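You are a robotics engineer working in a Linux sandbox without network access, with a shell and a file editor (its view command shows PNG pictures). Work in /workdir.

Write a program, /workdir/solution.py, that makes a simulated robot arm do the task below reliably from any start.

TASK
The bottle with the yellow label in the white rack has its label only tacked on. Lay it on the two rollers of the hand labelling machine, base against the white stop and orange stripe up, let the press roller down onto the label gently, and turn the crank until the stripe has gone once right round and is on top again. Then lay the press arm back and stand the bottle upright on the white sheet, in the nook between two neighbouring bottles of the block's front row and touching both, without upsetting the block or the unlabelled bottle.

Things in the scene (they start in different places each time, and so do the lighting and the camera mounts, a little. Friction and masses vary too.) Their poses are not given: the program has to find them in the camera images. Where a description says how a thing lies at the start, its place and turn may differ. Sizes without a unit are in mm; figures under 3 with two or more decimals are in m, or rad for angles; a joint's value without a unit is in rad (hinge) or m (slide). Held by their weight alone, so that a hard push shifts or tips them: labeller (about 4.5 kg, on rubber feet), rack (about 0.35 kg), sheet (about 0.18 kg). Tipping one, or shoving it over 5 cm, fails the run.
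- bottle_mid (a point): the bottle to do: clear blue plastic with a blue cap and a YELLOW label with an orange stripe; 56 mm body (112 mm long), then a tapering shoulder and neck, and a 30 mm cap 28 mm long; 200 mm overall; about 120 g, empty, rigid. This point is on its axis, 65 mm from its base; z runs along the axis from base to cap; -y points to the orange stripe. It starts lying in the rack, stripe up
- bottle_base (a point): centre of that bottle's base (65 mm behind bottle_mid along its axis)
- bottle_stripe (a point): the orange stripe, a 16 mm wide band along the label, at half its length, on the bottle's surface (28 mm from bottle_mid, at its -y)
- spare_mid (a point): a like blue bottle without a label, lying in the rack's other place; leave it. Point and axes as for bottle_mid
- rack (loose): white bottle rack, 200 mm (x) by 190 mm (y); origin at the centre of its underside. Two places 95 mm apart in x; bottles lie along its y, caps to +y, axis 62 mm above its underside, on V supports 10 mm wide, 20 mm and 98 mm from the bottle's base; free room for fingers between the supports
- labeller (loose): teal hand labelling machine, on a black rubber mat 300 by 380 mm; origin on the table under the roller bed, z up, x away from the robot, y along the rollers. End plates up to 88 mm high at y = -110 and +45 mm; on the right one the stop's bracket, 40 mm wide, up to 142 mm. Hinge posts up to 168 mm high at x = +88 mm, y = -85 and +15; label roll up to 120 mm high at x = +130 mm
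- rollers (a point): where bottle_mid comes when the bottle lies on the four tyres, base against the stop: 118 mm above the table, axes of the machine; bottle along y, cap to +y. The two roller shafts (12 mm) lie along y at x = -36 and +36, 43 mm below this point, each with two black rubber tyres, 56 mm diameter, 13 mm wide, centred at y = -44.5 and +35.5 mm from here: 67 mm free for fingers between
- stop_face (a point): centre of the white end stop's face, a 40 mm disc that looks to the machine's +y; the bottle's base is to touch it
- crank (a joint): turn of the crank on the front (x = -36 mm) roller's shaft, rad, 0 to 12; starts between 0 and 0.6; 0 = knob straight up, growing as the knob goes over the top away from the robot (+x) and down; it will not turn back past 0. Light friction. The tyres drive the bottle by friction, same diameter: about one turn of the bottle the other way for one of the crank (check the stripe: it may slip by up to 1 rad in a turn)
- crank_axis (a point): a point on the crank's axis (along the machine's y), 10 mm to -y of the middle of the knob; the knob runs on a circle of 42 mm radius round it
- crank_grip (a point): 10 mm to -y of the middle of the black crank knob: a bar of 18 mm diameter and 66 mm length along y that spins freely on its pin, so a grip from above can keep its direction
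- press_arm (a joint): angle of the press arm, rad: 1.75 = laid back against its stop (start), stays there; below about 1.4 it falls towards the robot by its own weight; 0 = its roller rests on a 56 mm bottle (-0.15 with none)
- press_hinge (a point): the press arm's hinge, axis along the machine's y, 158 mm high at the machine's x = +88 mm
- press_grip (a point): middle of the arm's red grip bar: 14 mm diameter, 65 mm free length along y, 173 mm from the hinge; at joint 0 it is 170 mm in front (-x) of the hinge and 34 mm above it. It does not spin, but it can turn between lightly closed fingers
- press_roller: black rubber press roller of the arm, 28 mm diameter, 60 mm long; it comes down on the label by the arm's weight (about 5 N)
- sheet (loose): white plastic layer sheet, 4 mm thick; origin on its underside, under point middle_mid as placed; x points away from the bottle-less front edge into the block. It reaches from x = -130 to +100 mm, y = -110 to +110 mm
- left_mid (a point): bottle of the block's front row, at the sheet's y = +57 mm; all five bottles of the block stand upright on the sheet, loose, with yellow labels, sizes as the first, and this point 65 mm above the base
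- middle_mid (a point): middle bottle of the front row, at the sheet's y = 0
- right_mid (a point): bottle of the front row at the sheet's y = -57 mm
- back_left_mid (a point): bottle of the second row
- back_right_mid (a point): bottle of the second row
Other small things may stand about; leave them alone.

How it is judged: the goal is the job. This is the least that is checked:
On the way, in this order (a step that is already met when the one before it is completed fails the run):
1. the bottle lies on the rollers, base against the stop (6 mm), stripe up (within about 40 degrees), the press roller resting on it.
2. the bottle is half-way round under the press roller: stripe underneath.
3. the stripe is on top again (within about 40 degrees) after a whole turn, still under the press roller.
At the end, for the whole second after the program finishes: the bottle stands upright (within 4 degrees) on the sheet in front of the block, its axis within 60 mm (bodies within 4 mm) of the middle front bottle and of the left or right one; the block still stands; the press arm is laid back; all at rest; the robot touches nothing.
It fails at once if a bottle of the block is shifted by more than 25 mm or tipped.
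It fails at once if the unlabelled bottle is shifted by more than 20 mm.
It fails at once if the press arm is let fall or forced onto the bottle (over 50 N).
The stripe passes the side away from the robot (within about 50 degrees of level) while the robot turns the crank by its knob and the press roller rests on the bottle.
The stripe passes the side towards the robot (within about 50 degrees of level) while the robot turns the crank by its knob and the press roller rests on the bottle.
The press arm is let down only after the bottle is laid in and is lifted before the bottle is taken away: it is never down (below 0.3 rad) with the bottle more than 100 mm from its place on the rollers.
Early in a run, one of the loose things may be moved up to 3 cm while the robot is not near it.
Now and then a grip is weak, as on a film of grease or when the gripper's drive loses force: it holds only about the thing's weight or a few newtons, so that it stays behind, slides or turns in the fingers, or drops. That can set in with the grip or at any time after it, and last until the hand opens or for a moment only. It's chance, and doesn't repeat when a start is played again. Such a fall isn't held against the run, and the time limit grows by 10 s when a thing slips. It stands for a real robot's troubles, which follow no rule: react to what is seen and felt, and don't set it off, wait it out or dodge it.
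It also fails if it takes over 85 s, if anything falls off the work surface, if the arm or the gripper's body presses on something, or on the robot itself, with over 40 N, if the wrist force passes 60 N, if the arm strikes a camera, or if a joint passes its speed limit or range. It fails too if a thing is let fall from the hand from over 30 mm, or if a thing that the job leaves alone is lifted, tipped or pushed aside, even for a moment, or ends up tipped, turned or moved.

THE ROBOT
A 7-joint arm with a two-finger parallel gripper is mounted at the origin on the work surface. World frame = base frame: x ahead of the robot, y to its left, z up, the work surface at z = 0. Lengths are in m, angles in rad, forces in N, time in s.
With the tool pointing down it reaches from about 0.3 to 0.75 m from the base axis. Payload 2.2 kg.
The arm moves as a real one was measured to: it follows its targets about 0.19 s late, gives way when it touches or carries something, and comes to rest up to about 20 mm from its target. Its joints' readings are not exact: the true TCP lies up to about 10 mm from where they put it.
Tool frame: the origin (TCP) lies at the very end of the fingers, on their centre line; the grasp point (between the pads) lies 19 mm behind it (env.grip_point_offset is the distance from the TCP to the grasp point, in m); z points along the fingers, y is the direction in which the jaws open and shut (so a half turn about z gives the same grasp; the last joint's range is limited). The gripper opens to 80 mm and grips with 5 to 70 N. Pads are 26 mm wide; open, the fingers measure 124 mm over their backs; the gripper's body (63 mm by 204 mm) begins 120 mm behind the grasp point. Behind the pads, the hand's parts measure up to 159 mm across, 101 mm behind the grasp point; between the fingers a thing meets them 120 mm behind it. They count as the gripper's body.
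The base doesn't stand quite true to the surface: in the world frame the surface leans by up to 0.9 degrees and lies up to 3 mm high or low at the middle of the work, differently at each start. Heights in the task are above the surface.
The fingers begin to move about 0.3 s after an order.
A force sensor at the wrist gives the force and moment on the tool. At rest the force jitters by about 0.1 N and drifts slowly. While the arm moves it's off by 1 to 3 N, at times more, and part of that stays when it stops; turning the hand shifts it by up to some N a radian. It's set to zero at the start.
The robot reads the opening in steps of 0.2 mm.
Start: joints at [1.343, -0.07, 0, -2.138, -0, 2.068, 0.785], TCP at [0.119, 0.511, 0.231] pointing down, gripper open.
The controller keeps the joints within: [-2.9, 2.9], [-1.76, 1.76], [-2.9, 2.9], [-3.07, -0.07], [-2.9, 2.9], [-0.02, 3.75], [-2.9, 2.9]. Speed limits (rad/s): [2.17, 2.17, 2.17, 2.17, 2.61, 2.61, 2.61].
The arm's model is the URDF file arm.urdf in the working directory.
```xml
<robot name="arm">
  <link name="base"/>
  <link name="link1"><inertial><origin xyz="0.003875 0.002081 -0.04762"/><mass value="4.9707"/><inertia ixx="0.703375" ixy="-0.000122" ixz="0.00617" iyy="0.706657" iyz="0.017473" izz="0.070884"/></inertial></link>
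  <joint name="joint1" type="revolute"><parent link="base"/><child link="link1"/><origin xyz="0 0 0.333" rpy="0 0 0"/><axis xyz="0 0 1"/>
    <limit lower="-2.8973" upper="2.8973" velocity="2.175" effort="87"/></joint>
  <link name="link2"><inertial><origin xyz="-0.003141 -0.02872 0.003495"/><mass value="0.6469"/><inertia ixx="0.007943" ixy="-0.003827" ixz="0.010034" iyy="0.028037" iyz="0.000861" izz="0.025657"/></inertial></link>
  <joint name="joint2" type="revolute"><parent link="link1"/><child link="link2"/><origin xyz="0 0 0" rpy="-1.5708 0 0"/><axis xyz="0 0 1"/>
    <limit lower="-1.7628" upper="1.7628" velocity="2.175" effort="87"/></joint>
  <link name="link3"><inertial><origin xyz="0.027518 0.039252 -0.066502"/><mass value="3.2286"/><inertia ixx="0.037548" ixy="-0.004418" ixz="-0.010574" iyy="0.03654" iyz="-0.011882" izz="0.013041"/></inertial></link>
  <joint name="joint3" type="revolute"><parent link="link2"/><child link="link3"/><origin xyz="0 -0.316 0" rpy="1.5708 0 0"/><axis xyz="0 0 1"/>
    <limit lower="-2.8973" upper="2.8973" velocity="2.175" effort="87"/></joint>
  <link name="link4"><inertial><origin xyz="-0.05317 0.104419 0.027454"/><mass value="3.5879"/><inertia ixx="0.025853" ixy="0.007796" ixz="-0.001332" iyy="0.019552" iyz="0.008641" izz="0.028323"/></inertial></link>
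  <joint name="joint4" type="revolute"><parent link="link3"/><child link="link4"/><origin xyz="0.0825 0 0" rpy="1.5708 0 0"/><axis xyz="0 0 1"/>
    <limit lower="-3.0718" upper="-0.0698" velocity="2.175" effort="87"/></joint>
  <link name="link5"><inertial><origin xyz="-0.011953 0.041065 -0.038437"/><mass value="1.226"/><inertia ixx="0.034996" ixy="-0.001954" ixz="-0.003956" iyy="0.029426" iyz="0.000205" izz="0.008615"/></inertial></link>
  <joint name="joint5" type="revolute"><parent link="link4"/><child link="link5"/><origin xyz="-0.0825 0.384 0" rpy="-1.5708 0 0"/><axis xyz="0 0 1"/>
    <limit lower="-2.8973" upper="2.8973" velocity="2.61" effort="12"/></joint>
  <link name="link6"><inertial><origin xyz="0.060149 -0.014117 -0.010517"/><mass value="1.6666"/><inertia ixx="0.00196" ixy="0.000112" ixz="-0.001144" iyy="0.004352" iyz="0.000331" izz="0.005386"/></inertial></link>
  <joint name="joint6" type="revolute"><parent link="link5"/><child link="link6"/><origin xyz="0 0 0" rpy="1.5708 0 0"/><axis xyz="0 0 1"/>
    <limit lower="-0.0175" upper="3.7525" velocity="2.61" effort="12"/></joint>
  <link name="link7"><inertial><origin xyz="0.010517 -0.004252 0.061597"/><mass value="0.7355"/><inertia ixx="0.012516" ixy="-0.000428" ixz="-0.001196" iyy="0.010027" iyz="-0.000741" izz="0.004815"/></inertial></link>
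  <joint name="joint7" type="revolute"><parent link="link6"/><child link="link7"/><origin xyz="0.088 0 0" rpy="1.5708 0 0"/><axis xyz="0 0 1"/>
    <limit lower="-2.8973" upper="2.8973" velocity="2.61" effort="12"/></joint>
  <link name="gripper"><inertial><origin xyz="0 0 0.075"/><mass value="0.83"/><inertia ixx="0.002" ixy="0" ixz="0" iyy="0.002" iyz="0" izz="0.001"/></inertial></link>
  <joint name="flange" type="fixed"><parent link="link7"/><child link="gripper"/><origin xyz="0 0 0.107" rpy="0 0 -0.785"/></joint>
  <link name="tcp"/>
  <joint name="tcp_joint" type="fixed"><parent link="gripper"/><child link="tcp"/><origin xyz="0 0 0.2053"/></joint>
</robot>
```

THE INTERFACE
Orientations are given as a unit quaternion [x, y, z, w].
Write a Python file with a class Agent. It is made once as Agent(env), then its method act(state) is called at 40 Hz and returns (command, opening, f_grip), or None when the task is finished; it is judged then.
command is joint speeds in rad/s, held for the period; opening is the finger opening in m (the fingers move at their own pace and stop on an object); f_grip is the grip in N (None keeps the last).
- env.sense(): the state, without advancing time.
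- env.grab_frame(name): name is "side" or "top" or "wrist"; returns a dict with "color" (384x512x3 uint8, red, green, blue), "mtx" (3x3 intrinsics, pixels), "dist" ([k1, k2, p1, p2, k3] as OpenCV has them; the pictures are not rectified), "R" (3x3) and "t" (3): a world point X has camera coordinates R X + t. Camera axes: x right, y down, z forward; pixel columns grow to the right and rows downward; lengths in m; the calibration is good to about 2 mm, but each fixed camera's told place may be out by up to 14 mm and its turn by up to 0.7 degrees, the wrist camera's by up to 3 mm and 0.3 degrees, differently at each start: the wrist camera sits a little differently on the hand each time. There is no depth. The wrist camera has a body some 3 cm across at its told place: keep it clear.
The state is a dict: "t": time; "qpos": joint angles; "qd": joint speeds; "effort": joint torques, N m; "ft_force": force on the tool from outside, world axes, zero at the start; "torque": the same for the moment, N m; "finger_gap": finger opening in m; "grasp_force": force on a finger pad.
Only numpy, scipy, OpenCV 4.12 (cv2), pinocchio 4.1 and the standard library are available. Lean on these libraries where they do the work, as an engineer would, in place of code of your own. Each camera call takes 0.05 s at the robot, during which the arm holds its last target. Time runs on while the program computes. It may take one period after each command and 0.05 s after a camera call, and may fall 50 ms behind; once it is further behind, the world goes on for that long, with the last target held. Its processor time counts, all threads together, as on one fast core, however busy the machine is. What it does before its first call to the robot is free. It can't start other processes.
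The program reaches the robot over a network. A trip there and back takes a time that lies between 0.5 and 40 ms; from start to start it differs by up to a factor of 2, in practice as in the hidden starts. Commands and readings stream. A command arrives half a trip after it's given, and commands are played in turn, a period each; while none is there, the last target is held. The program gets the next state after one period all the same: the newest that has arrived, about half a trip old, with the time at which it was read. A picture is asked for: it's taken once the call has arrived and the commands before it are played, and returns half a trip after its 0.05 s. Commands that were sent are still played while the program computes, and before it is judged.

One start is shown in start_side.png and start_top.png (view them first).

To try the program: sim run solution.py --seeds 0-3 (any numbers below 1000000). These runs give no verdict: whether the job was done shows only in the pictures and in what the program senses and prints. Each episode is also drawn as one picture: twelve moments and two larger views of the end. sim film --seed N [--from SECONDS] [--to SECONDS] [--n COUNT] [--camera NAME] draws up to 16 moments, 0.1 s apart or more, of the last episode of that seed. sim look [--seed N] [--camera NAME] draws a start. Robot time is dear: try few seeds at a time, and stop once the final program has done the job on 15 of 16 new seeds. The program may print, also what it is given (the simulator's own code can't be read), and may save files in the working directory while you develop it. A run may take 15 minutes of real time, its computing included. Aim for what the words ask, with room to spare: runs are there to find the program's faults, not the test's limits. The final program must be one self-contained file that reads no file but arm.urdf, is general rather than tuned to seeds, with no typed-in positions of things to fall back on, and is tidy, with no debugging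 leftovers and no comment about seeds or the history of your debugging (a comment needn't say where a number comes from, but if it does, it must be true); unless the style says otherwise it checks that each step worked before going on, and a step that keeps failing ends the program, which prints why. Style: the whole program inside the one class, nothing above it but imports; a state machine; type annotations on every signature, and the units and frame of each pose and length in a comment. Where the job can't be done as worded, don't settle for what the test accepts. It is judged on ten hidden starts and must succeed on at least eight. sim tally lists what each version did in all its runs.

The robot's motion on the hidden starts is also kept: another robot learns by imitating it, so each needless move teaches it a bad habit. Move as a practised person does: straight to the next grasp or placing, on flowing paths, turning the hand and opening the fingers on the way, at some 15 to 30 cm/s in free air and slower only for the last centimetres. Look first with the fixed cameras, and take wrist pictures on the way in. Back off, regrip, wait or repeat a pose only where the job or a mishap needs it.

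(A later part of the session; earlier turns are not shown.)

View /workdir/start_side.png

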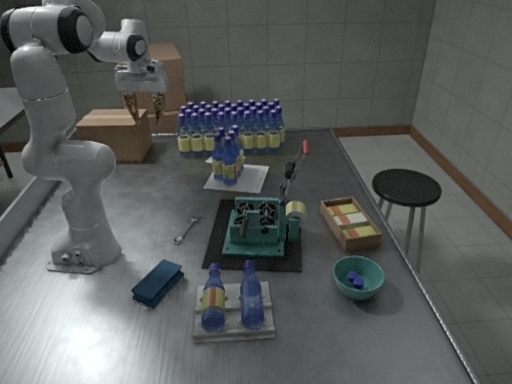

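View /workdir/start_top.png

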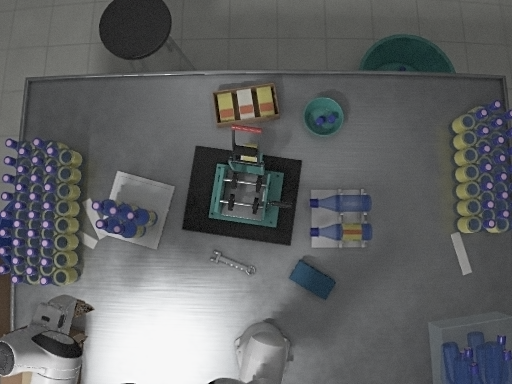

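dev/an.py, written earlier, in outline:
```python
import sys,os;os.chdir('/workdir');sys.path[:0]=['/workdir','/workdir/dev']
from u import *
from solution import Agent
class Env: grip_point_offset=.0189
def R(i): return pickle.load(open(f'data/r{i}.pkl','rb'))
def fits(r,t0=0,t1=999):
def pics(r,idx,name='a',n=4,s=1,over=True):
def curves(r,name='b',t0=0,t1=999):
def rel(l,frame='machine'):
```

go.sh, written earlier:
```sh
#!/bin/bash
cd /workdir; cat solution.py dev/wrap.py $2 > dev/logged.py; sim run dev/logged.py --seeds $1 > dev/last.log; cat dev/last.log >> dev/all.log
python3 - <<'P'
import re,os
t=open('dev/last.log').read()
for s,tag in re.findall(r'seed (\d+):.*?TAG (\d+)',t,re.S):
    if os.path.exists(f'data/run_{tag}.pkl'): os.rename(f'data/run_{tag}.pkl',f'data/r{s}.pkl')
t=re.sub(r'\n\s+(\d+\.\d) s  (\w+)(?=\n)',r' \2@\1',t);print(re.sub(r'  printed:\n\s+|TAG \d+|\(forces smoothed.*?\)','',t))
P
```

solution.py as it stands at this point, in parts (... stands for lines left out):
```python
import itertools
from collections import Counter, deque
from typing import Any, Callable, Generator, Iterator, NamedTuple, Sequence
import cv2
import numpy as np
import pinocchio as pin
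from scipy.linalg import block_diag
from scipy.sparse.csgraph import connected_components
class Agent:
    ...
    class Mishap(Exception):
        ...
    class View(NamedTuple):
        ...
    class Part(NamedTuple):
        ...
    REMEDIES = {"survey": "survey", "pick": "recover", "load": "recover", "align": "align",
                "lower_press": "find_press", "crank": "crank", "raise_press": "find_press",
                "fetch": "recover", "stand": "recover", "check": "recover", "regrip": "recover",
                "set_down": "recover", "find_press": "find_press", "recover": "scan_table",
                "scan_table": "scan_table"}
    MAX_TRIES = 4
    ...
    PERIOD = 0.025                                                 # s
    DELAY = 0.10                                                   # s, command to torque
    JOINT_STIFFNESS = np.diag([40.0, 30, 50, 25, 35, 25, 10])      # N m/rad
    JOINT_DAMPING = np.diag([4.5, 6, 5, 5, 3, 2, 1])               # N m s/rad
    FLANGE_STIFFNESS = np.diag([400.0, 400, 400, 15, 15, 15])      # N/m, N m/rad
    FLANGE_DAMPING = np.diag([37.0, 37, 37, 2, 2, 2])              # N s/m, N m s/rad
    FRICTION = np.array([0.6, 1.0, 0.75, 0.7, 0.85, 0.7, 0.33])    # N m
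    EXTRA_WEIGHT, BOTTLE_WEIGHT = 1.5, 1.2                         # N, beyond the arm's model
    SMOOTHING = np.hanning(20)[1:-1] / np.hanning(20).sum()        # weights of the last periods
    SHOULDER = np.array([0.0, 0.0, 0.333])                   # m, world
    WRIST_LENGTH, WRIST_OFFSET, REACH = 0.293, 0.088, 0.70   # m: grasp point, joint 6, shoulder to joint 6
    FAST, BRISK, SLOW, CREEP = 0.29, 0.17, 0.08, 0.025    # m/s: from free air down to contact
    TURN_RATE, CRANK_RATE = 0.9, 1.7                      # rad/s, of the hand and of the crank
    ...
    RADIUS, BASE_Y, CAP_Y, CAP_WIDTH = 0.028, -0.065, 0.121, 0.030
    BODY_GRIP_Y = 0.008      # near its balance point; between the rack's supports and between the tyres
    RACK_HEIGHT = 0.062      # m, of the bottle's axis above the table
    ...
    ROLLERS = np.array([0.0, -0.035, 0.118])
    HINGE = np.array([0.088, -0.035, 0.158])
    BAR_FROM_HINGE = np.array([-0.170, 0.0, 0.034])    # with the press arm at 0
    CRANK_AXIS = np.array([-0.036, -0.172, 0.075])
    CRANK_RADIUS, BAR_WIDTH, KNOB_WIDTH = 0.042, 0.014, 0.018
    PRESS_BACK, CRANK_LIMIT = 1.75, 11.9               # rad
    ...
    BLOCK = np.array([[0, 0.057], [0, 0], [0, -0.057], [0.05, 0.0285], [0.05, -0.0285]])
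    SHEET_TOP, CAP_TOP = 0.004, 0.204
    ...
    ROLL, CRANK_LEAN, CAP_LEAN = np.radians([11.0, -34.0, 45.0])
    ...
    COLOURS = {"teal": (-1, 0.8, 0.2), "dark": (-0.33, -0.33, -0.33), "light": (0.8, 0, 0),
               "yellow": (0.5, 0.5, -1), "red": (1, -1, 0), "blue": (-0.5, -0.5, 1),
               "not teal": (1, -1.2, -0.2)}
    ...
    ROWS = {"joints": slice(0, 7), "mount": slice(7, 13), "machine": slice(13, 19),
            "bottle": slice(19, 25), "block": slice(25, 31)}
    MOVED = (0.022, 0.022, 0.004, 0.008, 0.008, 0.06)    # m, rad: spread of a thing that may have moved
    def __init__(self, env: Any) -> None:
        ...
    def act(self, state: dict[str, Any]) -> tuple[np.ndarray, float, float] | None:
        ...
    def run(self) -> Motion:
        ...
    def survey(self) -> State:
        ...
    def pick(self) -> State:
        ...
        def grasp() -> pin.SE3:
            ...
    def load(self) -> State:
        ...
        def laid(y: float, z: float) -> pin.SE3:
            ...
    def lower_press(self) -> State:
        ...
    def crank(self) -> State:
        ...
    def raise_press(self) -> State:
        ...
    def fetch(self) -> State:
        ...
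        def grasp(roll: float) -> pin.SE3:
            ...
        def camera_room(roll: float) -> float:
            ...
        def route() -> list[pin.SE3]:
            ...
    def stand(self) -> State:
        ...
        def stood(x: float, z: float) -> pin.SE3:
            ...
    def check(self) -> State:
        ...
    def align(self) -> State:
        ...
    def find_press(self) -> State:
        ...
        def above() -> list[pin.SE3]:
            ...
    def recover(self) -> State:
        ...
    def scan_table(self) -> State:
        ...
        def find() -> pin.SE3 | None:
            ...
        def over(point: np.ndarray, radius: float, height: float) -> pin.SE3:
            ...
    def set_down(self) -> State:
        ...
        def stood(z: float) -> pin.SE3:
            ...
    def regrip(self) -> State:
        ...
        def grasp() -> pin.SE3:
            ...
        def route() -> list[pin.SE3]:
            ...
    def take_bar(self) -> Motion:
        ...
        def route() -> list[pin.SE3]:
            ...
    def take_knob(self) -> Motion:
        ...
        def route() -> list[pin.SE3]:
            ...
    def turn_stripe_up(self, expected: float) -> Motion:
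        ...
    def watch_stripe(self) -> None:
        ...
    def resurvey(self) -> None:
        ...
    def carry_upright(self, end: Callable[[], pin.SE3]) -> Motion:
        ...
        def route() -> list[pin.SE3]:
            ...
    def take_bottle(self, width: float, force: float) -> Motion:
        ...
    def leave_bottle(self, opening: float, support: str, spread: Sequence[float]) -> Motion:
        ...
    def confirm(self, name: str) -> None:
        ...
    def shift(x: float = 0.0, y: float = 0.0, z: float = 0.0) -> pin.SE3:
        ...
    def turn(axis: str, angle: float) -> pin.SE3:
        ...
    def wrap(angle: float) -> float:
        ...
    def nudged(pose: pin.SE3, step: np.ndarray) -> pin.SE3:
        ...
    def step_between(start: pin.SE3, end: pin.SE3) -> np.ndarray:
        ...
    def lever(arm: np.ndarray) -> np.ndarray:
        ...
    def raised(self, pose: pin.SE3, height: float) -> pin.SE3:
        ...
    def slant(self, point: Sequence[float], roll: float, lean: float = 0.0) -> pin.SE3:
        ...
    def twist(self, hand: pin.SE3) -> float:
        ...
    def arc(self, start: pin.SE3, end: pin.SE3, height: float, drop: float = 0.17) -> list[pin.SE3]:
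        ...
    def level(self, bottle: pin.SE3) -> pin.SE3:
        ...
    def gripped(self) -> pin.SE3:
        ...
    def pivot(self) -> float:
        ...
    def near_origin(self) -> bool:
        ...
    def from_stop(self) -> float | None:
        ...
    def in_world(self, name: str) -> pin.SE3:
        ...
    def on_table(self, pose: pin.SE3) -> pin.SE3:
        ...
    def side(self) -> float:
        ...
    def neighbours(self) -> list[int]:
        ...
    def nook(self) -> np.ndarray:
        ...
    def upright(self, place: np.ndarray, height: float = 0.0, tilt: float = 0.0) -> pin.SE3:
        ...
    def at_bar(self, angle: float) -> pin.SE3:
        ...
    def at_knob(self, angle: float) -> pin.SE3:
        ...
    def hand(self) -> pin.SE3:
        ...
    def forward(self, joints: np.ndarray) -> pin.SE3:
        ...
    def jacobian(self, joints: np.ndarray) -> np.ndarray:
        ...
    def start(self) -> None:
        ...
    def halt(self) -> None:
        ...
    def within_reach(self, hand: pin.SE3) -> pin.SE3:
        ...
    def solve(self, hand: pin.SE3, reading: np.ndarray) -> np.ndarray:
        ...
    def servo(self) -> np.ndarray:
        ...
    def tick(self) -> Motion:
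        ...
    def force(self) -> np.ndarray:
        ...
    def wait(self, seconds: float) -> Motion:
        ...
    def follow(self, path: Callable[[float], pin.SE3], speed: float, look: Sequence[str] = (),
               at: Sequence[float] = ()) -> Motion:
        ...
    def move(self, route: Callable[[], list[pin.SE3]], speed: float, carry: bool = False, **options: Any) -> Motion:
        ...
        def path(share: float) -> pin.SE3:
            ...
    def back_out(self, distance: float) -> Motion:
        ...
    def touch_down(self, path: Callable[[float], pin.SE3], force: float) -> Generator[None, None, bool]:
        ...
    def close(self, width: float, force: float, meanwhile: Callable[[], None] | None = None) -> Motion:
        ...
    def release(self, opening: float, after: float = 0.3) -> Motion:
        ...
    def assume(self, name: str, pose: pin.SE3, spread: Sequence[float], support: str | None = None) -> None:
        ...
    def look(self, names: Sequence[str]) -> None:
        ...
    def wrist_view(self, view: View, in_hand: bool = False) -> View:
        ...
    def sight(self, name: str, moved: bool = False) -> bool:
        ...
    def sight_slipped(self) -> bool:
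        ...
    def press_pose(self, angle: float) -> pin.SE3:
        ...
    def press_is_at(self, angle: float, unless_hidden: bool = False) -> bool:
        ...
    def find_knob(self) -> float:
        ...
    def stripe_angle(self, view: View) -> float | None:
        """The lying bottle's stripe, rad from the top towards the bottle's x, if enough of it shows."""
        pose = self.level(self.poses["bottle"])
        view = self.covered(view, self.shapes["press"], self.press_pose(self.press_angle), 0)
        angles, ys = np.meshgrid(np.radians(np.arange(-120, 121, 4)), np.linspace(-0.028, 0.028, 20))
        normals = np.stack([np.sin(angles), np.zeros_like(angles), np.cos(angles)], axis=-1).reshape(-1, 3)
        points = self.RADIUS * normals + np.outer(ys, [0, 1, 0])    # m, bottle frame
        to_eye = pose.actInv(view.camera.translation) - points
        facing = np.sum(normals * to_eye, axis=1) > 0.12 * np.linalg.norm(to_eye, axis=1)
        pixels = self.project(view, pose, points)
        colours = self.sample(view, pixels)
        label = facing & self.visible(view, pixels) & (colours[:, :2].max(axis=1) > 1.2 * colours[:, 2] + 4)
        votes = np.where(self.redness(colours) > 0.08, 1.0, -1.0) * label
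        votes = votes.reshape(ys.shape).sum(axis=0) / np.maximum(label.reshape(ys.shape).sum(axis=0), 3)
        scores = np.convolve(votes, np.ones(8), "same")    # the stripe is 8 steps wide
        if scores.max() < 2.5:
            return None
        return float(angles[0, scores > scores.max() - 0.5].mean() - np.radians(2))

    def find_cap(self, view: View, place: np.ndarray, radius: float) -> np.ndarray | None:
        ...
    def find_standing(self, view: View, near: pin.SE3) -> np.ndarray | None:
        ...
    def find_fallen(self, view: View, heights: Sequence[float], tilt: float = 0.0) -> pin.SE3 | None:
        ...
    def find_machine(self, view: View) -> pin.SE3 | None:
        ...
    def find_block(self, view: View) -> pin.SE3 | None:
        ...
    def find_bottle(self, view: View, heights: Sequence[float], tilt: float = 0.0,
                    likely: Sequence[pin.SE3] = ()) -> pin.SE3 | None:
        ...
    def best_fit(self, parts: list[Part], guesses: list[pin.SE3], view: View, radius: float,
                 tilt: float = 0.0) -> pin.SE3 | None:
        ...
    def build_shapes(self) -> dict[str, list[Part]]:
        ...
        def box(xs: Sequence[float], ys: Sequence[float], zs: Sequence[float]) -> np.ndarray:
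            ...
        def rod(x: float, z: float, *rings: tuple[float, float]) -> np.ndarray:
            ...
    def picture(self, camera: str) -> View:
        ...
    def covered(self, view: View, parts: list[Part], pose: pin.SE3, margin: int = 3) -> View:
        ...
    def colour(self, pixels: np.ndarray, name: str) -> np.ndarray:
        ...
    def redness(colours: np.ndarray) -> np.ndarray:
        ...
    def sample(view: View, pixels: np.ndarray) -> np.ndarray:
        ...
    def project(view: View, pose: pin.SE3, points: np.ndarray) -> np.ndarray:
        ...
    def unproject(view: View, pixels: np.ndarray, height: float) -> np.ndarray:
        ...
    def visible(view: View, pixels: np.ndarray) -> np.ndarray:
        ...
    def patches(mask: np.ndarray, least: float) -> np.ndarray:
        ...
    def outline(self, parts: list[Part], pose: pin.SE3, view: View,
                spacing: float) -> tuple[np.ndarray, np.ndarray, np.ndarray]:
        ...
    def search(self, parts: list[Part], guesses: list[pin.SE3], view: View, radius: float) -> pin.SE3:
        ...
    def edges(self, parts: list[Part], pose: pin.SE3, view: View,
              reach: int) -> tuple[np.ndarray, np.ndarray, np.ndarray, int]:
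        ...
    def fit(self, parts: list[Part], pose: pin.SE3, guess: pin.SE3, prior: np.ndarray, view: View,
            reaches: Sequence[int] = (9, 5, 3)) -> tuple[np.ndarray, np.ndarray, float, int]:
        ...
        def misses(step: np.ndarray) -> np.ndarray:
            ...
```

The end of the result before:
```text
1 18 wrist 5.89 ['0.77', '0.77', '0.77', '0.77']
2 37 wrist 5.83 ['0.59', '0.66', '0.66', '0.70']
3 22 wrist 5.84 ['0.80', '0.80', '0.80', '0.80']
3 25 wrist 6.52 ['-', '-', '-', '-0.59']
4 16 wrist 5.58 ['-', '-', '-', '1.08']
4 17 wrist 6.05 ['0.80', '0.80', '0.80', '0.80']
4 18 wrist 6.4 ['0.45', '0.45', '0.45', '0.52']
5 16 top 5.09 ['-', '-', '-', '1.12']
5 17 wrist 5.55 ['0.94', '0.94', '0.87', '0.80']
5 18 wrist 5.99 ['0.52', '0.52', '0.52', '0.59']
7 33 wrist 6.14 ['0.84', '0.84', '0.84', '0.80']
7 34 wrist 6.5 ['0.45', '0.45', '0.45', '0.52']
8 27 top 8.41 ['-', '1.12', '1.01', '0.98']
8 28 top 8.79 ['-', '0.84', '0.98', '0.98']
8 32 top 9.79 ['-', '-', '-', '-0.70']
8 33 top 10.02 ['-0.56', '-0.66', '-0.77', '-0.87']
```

```bash
cd /workdir && sed -i 's/self.redness(colours) > 0.08/self.redness(colours) > 0.055/' solution.py && cat > dev/inj2.py <<'P'

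_B2=Agent
class Agent(_B2):
    # dev only: skips the labelling, and lets the bottle go once in each carry
    n=0;c=0;t0=None;cap=False
    def take_bottle(s,w,f):
        yield from super().take_bottle(w,f)
        s.cap=w<.04;s.n+=not s.cap;s.c+=s.cap;s.t0=s.state['t']
    def lower_press(s):
        s.labelled=True;yield;return 'fetch'
    align=lower_press
    def act(s,st):
        r=super().act(st)
        if r is None: return r
        if not s.cap and s.n==1 and s.t0+1.2<st['t']<s.t0+1.4: return r[0],.062,r[2]
        if s.cap and s.c==1 and s.t0+1.9<st['t']<s.t0+2.1: return r[0],.036,r[2]
        return r
P
dev/go.sh 9 dev/inj2.py
```

```text
seed 9: ran (23.09 s, 0.12 s of it while the program computed)
  peaks : {'wrist_N': 26.65, 'joint_speed': 0.55}
  printed: survey@0.0
     pick@0.2 load@5.6
      7.6 s  load: it slipped from the fingers recover@7.6
      9.1 s  recover: the bottle is not in the wrist picture scan_table@9.1 recover@10.2 pick@11.2 load@15.5
     18.4 s  load: the hand ran into something recover@18.4 load@18.8
     20.5 s  load: the hand ran into something recover@20.5 load@20.9
     21.7 s  load: the hand ran into something
    Giving up, load keeps failing: the hand ran into something
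seed 9 drawn, picture: /workdir/pics/film_37_9.png
1 run
```

```bash
cd /workdir/dev; python3 -c "
from an import *; r=R(9); fits(r,6,40); 
idx=[i for i,v in enumerate(r['V']) if 6.3<v['t']<40];print(len(idx)); pics(r,idx[:20],'a');curves(r,'b',5,40)
for l in r['L'][::8]:
  if l['t']>10: print(round(l['t'],1),l['seg'],l['qpos'].round(2),(l['ref']-l['qpos']).round(2),round(l['lag'],3))
"; cd ..; sim film --seed 9 --from 7 --to 22 --n 16 --camera top
```

```text
 4  6.06 s4  bottle H sh 0.83 n 224 [ 0.3  0.3 -1.6] [-0.   0.2  0.1] chi 0 sd [0.2 0.1 0.3 0.2 0.2 0.1]
 5  6.78 s4  bottle H sh 0.84 n 225 [ 0.1  0.1 -0.2] [-0. -0. -0.] chi 0 sd [0.2 0.1 0.3 0.2 0.2 0.1]
 6  7.01 s4  bottle H sh 0.81 n 217 [-0.1  0.   0.1] [ 0.  -0.1 -0. ] chi 0 sd [0.2 0.1 0.3 0.2 0.2 0.1]
 7  7.22 s4  bottle H sh 0.84 n 239 [-0.1 -0.   0.3] [ 0.1 -0.4  0. ] chi 1 sd [0.1 0.1 0.2 0.2 0.2 0.1]
 8  7.44 s4  bottle H sh 0.00 n   1 [-1.4 -1.3 -0.1] [ 0.   0.  -0.1] chi 7 sd [1.  0.4 1.2 0.2 0.5 0.2]
 8  7.44 s4  bottle H sh 0.12 n  23 [ 1.3  1.  -4.3] [ 0.5  3.2 -0. ] chi 2 sd [0.6 0.6 4.  0.5 0.4 0.8]
 9  9.12 s5  machine  sh 0.83 n 251 [ 4.6  1.8 -1.7] [-0.1  0.5  0.7] chi 1 sd [0.2 0.2 0.6 0.2 0.2 0.1]
 9  9.12 s5  part     sh 0.00 n   0 [ 1.7 -1.1  0. ] [ 0.  0. -0.] chi 0 sd [5.  5.  0.1 0.  0.  0. ]
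 9  9.12 s5  part     sh 0.53 n   9 [ 0.1  1.7 -0. ] [-0.  0. -0.] chi 0 sd [0.7 0.9 0.1 0.  0.  0. ]
 9  9.12 s5  part     sh 0.00 n   0 [-0.6 -1.1  0. ] [ 0. -0. -0.] chi 0 sd [5.  5.  0.1 0.  0.  0. ]
 9  9.12 s5  part     sh 0.00 n   0 [-2.2 -0.9 -0. ] [ 0. -0.  0.] chi 0 sd [5.  5.  0.1 0.  0.  0. ]
 9  9.12 s5  part     sh 0.00 n   0 [-1.2 -2.6  0. ] [ 0. -0. -0.] chi 0 sd [5.  5.  0.1 0.  0.  0. ]
 9  9.12 s5  part     sh 0.00 n   0 [-0.2 -1.2  0. ] [ 0. -0. -0.] chi 0 sd [5.  5.  0.1 0.  0.  0. ]
 9  9.12 s5  part     sh 0.53 n   9 [ 1.   0.5 -0. ] [-0.  0. -0.] chi 0 sd [0.8 0.9 0.1 0.  0.  0. ]
 9  9.12 s5  part     sh 0.00 n   0 [ 0.2 -0.   0. ] [-0.  0. -0.] chi 0 sd [5.  5.  0.1 0.  0.  0. ]
 9  9.12 s5  bottle   sh 0.00 n   0 [0. 0. 0.] [ 0.  0. -0.] chi 0 sd [10.  10.  19.5 14.5 14.5  5.7]
10  9.12 s5  part     sh 0.00 n   0 [-0.4 -0.6 -0. ] [ 0. -0.  0.] chi 0 sd [5.  5.  0.1 0.  0.  0. ]
10  9.12 s5  part     sh 0.00 n   0 [-0.9 -0.2 -0. ] [ 0. -0.  0.] chi 0 sd [5.  5.  0.1 0.  0.  0. ]
10  9.12 s5  part     sh 0.00 n   0 [-0.1  1.4 -0. ] [-0. -0. -0.] chi 0 sd [5.  5.  0.1 0.  0.  0. ]
10  9.12 s5  part     sh 0.70 n   7 [ 0.7 -0.1  0. ] [0. 0. 0.] chi 0 sd [2.9 3.3 0.1 0.  0.  0. ]
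10  9.12 s5  part     sh 0.00 n   0 [0. 0. 0.] [-0.  0.  0.] chi 0 sd [5.  5.  0.1 0.  0.  0. ]
10  9.12 s5  part     sh 0.00 n   0 [0. 0. 0.] [-0.  0.  0.] chi 0 sd [5.  5.  0.1 0.  0.  0. ]
10  9.12 s5  part     sh 0.00 n   0 [ 0.2 -0.9  0. ] [ 0.  0. -0.] chi 0 sd [5.  5.  0.1 0.  0.  0. ]
10  9.12 s5  part     sh 0.00 n   0 [ 0.2 -0.9  0. ] [0. 0. 0.] chi 0 sd [5.  5.  0.1 0.  0.  0. ]
10  9.12 s5  part     sh 0.50 n   5 [-0.2 -0.5  0. ] [ 0. -0.  0.] chi 0 sd [2.8 2.9 0.1 0.  0.  0. ]
10  9.12 s5  bottle   sh 0.63 n  37 [ 0.4  0.6 -0.7] [ 0.   0.  -0.6] chi 0 sd [2.4 2.3 6.8 0.3 0.3 1.4]
11 10.80 s6  machine  sh 0.94 n 192 [-0.3  0.7  1.7] [-0.1  0.1 -0. ] chi 2 sd [0.3 0.2 0.7 0.1 0.1 0.1]
11 10.80 s6  part     sh 0.33 n   7 [ 1.7 -1.7 -0. ] [ 0.  0. -0.] chi 0 sd [0.7 0.7 0.1 0.  0.  0. ]
11 10.80 s6  part     sh 0.38 n   8 [ 0.3  1.4 -0. ] [-0.  0.  0.] chi 0 sd [0.7 0.7 0.1 0.  0.  0. ]
11 10.80 s6  part     sh 0.00 n   0 [-2.  -0.9  0. ] [ 0. -0. -0.] chi 0 sd [5.  5.  0.1 0.  0.  0. ]
11 10.80 s6  part     sh 0.00 n   0 [ 1.9  1.7 -0. ] [-0.  0.  0.] chi 0 sd [5.  5.  0.1 0.  0.  0. ]
11 10.80 s6  part     sh 0.52 n  11 [-0.2  0.1 -0. ] [ 0. -0. -0.] chi 0 sd [0.5 0.6 0.1 0.  0.  0. ]
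11 10.80 s6  part     sh 0.30 n   6 [ 1.3  0.2 -0. ] [-0.  0. -0.] chi 0 sd [0.7 0.8 0.1 0.  0.  0. ]
11 10.80 s6  part     sh 0.23 n   5 [-0.4 -0.2  0. ] [ 0. -0. -0.] chi 0 sd [0.9 0.6 0.1 0.  0.  0. ]
11 10.80 s6  part     sh 0.40 n   8 [ 0.2 -1.7  0. ] [0. 0. 0.] chi 0 sd [0.8 0.9 0.1 0.  0.  0. ]
11 10.80 s6  bottle   sh 0.81 n 128 [0.7 0.8 0.9] [-0.2  3.1 -0.4] chi 0 sd [0.3 0.5 2.  3.7 5.4 0.2]
12 11.15 s6  machine  sh 0.93 n 193 [0.  0.1 0.3] [-0.  0. -0.] chi 0 sd [0.3 0.2 0.6 0.1 0.1 0.1]
12 11.15 s6  part     sh 0.45 n   9 [ 0.5  1.  -0. ] [-0.  0. -0.] chi 0 sd [0.7 0.9 0.1 0.  0.  0. ]
12 11.15 s6  part     sh 0.38 n   8 [ 1.4 -0.1 -0. ] [0. 0. 0.] chi 0 sd [0.6 0.6 0.1 0.  0.  0. ]
12 11.15 s6  part     sh 0.00 n   0 [0. 0. 0.] [-0.  0.  0.] chi 0 sd [5.  5.  0.1 0.  0.  0. ]
12 11.15 s6  part     sh 0.00 n   0 [0. 0. 0.] [-0.  0.  0.] chi 0 sd [5.  5.  0.1 0.  0.  0. ]
12 11.15 s6  part     sh 0.00 n   0 [-2.6 -2.1  0. ] [ 0. -0.  0.] chi 0 sd [5.  5.  0.1 0.  0.  0. ]
12 11.15 s6  part     sh 0.29 n   6 [-2.4 -1.6  0. ] [ 0. -0. -0.] chi 0 sd [0.8 0.6 0.1 0.  0.  0. ]
12 11.15 s6  part     sh 0.33 n   7 [ 2.7 -1.1 -0. ] [ 0.  0. -0.] chi 0 sd [0.7 0.8 0.1 0.  0.  0. ]
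12 11.15 s6  part     sh 0.00 n   0 [0. 0. 0.] [-0.  0.  0.] chi 0 sd [5.  5.  0.1 0.  0.  0. ]
12 11.15 s6  bottle   sh 0.84 n 136 [0.6 1.  1. ] [-11.9  19.5  -0.2] chi 2 sd [0.3 0.4 2.1 1.1 1.2 0.3]
13 13.46 s7  bottle   sh 0.83 n 186 [-1.3  1.5  1.2] [-4.2  5.2 -0. ] chi 6 sd [0.2 0.2 0.5 0.7 1.  0.2]
14 13.68 s7  bottle   sh 0.84 n 207 [-0.1  0.2  0.2] [-0.2  0.3  0.1] chi 0 sd [0.1 0.1 0.4 0.5 0.7 0.1]
15 14.04 s8  bottle   sh 0.87 n 222 [-0.   0.4  0. ] [ 0.3 -0.4  0. ] chi 1 sd [0.1 0.2 0.3 0.4 0.5 0.1]
16 15.94 s10 bottle H sh 0.83 n 160 [-0.6  0.  -0.2] [0.1 0.2 0.1] chi 0 sd [0.1 0.1 0.3 0.8 0.2 0.1]
17 17.89 s10 bottle H sh 0.72 n 138 [ 0.5  0.4 -0.7] [ 0.  -0.3  0.7] chi 14 sd [0.2 0.1 0.3 0.8 0.2 0.1]
17 17.89 s10 machineH sh 0.68 n 127 [-0.7  0.2 -0.1] [ 0. -0.  0.] chi 1 sd [0.3 0.2 0.5 0.1 0.1 0.1]
18 19.10 s12 bottle H sh 0.79 n 152 [ 0.2 -0.3 -0. ] [ 0.   0.4 -0.2] chi 3 sd [0.2 0.1 0.3 0.8 0.2 0.1]
18 19.10 s12 machineH sh 0.62 n 160 [0.6 0.1 0.2] [ 0.  -0.1 -0.1] chi 2 sd [0.2 0.2 0.5 0.1 0.1 0.1]
19 19.70 s12 bottle H sh 0.79 n 151 [-0.  -0.1  0.1] [ 0.   0.  -0.2] chi 1 sd [0.2 0.1 0.3 0.8 0.2 0.1]
19 19.70 s12 machineH sh 0.67 n 159 [ 0.   0.3 -0.6] [-0.   0.   0.1] chi 2 sd [0.2 0.2 0.4 0.1 0.1 0.1]
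20 19.95 s12 bottle H sh 0.79 n 151 [-0.3 -0.2  0.3] [ 0.  -0.2 -0.1] chi 1 sd [0.2 0.1 0.3 0.8 0.2 0.1]
20 19.95 s12 machineH sh 0.63 n 146 [ 0.1 -0.  -0.6] [-0.   0.   0.1] chi 2 sd [0.2 0.2 0.4 0.1 0.1 0.1]
21 20.16 s12 bottle H sh 0.80 n 153 [ 0.   0.  -0.1] [ 0.1 -0.  -0.1] chi 0 sd [0.2 0.1 0.3 0.8 0.2 0.1]
21 20.16 s12 machineH sh 0.56 n 126 [-0.   0.  -0.3] [0.  0.1 0.1] chi 1 sd [0.2 0.2 0.4 0.1 0.1 0.1]
22 21.18 s15 bottle H sh 0.81 n 156 [-0.3 -0.1 -0.6] [ 0.1 -0.2 -0.2] chi 1 sd [0.2 0.1 0.3 0.8 0.2 0.1]
22 21.18 s15 machineH sh 0.71 n 147 [ 0.1 -0.2 -0. ] [0. 0. 0.] chi 0 sd [0.2 0.2 0.3 0.1 0.1 0.1]
23 21.43 s15 bottle H sh 0.77 n 148 [-0.1 -0.  -0.1] [ 0.1 -0.1 -0.1] chi 0 sd [0.2 0.1 0.3 0.8 0.2 0.1]
23 21.43 s15 machineH sh 0.71 n 142 [-0.2  0.  -0. ] [0. 0. 0.] chi 1 sd [0.2 0.2 0.3 0.1 0.1 0.1]
19
10.1 6 [-0.26  0.2  -0.01 -1.55 -0.02  1.79 -0.85] [-0.03  0.08  0.    0.09 -0.   -0.03  0.01] 0.001
10.3 6 [-0.32  0.35 -0.01 -1.4  -0.02  1.76 -0.84] [-0.02  0.04  0.    0.    0.    0.03  0.  ] 0.002
10.5 6 [-0.34  0.41 -0.01 -1.4  -0.02  1.81 -0.84] [-0.   -0.01  0.   -0.02  0.    0.02  0.  ] 0.003
10.7 6 [-0.34  0.42 -0.01 -1.41 -0.02  1.83 -0.84] [-0.   -0.01  0.   -0.01  0.    0.    0.  ] 0.003
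10.9 6 [-0.34  0.41 -0.01 -1.41 -0.02  1.83 -0.84] [-0.   -0.    0.   -0.01  0.    0.    0.  ] 0.002
11.2 7 [-0.34  0.41 -0.01 -1.42 -0.02  1.83 -0.84] [-0. -0.  0. -0. -0. -0. -0.] 0.001
11.4 7 [-0.34  0.4  -0.01 -1.42 -0.02  1.83 -0.83] [ 0.    0.01  0.    0.01 -0.   -0.    0.07] 0.001
11.6 7 [-0.34  0.41 -0.01 -1.42 -0.02  1.83 -0.68] [ 0.    0.02  0.    0.02 -0.    0.    0.11] 0.004
11.8 7 [-0.33  0.43 -0.01 -1.42 -0.03  1.85 -0.48] [ 0.    0.03  0.    0.02 -0.    0.    0.1 ] 0.004
12.0 7 [-0.33  0.46 -0.01 -1.41 -0.03  1.86 -0.29] [ 0.    0.02  0.    0.02 -0.    0.    0.09] 0.003
12.2 7 [-0.33  0.49 -0.01 -1.4  -0.03  1.87 -0.11] [ 0.    0.02  0.    0.02 -0.    0.    0.09] 0.003
12.4 7 [-0.33  0.51 -0.01 -1.39 -0.03  1.88  0.07] [ 0.    0.02  0.    0.02 -0.    0.    0.09] 0.003
12.6 7 [-0.33  0.54 -0.01 -1.37 -0.03  1.9   0.25] [ 0.    0.02  0.    0.02 -0.    0.    0.09] 0.002
12.8 7 [-0.33  0.57 -0.01 -1.36 -0.03  1.91  0.44] [-0.    0.02  0.    0.01  0.    0.01  0.09] 0.002
13.0 7 [-0.33  0.6  -0.01 -1.35 -0.03  1.93  0.62] [-0.    0.02  0.    0.01  0.01  0.01  0.09] 0.002
13.2 7 [-0.33  0.63 -0.01 -1.34 -0.03  1.95  0.8 ] [-0.    0.02  0.    0.01  0.01  0.01  0.09] 0.002
13.4 7 [-0.33  0.66 -0.01 -1.33 -0.02  1.97  0.97] [-0.    0.02  0.    0.01  0.01  0.01  0.09] 0.001
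13.7 7 [-0.33  0.7  -0.   -1.33 -0.02  2.    1.17] [ 0.    0.01  0.   -0.    0.01  0.02  0.07] 0.003
13.9 8 [-0.32  0.73 -0.   -1.34 -0.02  2.04  1.34] [-0.    0.01  0.   -0.01  0.01  0.03  0.03] 0.003
14.2 8 [-0.32  0.76 -0.   -1.35 -0.02  2.1   1.42] [-0.    0.01  0.   -0.    0.01  0.01 -0.01] 0.001
14.4 8 [-0.32  0.78 -0.   -1.36 -0.02  2.12  1.42] [-0.    0.01  0.   -0.    0.01  0.02 -0.01] 0.001
14.6 8 [-0.32  0.8  -0.   -1.36 -0.02  2.15  1.41] [-0.    0.01  0.   -0.    0.01  0.02 -0.01] 0.002
14.8 8 [-0.32  0.82 -0.   -1.37 -0.02  2.17  1.41] [-0.    0.01  0.   -0.    0.01  0.01 -0.01] 0.0
15.0 8 [-0.32  0.84 -0.   -1.37 -0.01  2.18  1.41] [-0. -0.  0. -0.  0.  0. -0.] 0.001
15.2 8 [-0.32  0.84 -0.   -1.37 -0.01  2.18  1.41] [-0. -0.  0. -0.  0.  0. -0.] 0.001
15.4 8 [-0.32  0.84 -0.   -1.37 -0.01  2.18  1.41] [-0. -0.  0. -0.  0.  0. -0.] 0.001
15.6 9 [-0.32  0.84 -0.   -1.37 -0.01  2.18  1.41] [-0. -0.  0. -0.  0. -0. -0.] 0.001
15.8 10 [-0.32  0.83 -0.   -1.37 -0.01  2.18  1.41] [-0.   -0.02  0.    0.    0.   -0.03 -0.  ] 0.003
16.0 10 [-0.32  0.77 -0.   -1.36 -0.01  2.11  1.4 ] [-0.   -0.02  0.    0.    0.   -0.03 -0.  ] 0.002
16.2 10 [-0.32  0.7  -0.   -1.35 -0.01  2.04  1.37] [ 0.01 -0.04 -0.   -0.   -0.01 -0.04 -0.04] 0.006
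16.4 10 [-0.3   0.62 -0.   -1.37 -0.02  1.98  1.26] [ 0.02 -0.05 -0.   -0.03 -0.03 -0.01 -0.06] 0.002
16.6 10 [-0.27  0.54 -0.   -1.42 -0.05  1.96  1.11] [ 0.02 -0.04 -0.   -0.04 -0.02  0.   -0.06] 0.003
16.8 10 [-0.24  0.46 -0.   -1.49 -0.07  1.96  0.97] [ 0.02 -0.04 -0.01 -0.04 -0.02  0.02 -0.07] 0.002
17.0 10 [-0.22  0.4  -0.   -1.56 -0.09  1.98  0.82] [ 0.02 -0.03 -0.01 -0.04 -0.02  0.02 -0.07] 0.001
17.2 10 [-0.19  0.33 -0.   -1.64 -0.11  2.01  0.68] [ 0.02 -0.03 -0.01 -0.04 -0.01  0.02 -0.07] 0.001
17.4 10 [-0.16  0.27 -0.   -1.72 -0.12  2.05  0.53] [ 0.02 -0.03 -0.01 -0.04 -0.01  0.02 -0.07] 0.001
17.6 10 [-0.14  0.21 -0.   -1.8  -0.13  2.09  0.39] [ 0.02 -0.03 -0.01 -0.04 -0.01  0.02 -0.07] 0.001
17.8 10 [-0.11  0.16 -0.   -1.87 -0.13  2.13  0.24] [ 0.02 -0.03 -0.   -0.04 -0.    0.02 -0.07] 0.0
18.1 10 [-0.1   0.11 -0.02 -1.95 -0.15  2.19  0.08] [ 0.03 -0.02  0.01 -0.03  0.02  0.   -0.07] 0.017
18.3 10 [-0.1   0.07 -0.02 -2.   -0.15  2.23 -0.07] [ 0.04 -0.03  0.02 -0.04  0.04  0.01 -0.1 ] 0.028
18.5 10 [-0.1   0.04 -0.04 -2.06 -0.15  2.27 -0.23] [-0.    0.02  0.01  0.03  0.   -0.02  0.08] 0.008
18.7 10 [-0.1   0.04 -0.03 -2.05 -0.16  2.26 -0.17] [-0.01  0.01  0.02  0.02  0.   -0.01  0.02] 0.006
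18.9 11 [-0.11  0.05 -0.   -2.03 -0.16  2.25 -0.13] [-0.01  0.   -0.   -0.    0.   -0.   -0.02] 0.006
19.1 12 [-0.12  0.05 -0.   -2.02 -0.16  2.25 -0.13] [-0.   -0.02 -0.    0.    0.   -0.02 -0.02] 0.004
19.3 12 [-0.12  0.02 -0.   -1.99 -0.15  2.18 -0.14] [ 0.01 -0.02 -0.   -0.02  0.01 -0.   -0.05] 0.005
19.5 12 [-0.1  -0.   -0.   -2.02 -0.13  2.18 -0.24] [ 0.02 -0.02 -0.   -0.06  0.01  0.05 -0.1 ] 0.005
19.8 12 [-0.06 -0.03 -0.   -2.11 -0.1   2.26 -0.45] [ 0.01 -0.02 -0.   -0.03  0.01  0.03 -0.05] 0.004
20.0 12 [-0.02 -0.03 -0.   -2.18 -0.07  2.32 -0.62] [ 0.01 -0.01 -0.   -0.03  0.01  0.03 -0.04] 0.003
20.3 13 [ 0.02 -0.02 -0.   -2.24 -0.04  2.41 -0.76] [ 0.01  0.02 -0.   -0.02  0.01  0.04 -0.03] 0.002
20.5 13 [ 0.04  0.03 -0.   -2.26 -0.02  2.48 -0.83] [ 0.   -0.   -0.    0.   -0.   -0.    0.01] 0.0
20.7 13 [ 0.04  0.02 -0.   -2.26 -0.02  2.48 -0.82] [ 0.    0.   -0.    0.   -0.   -0.01  0.  ] 0.001
20.9 13 [ 0.04  0.02 -0.   -2.26 -0.02  2.48 -0.82] [ 0.  0. -0. -0. -0. -0. -0.] 0.001
21.1 14 [ 0.04  0.02 -0.   -2.26 -0.02  2.48 -0.82] [ 0.   -0.01 -0.    0.   -0.   -0.01 -0.  ] 0.001
21.3 15 [ 0.04 -0.01 -0.   -2.24 -0.02  2.42 -0.82] [ 0.   -0.02 -0.   -0.   -0.   -0.01 -0.01] 0.002
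21.6 16 [ 0.04 -0.01 -0.   -2.24 -0.02  2.4  -0.82] [ 0.01  0.02 -0.   -0.02  0.    0.06 -0.01] 0.002
picture: /workdir/pics/part_0_9.png
```

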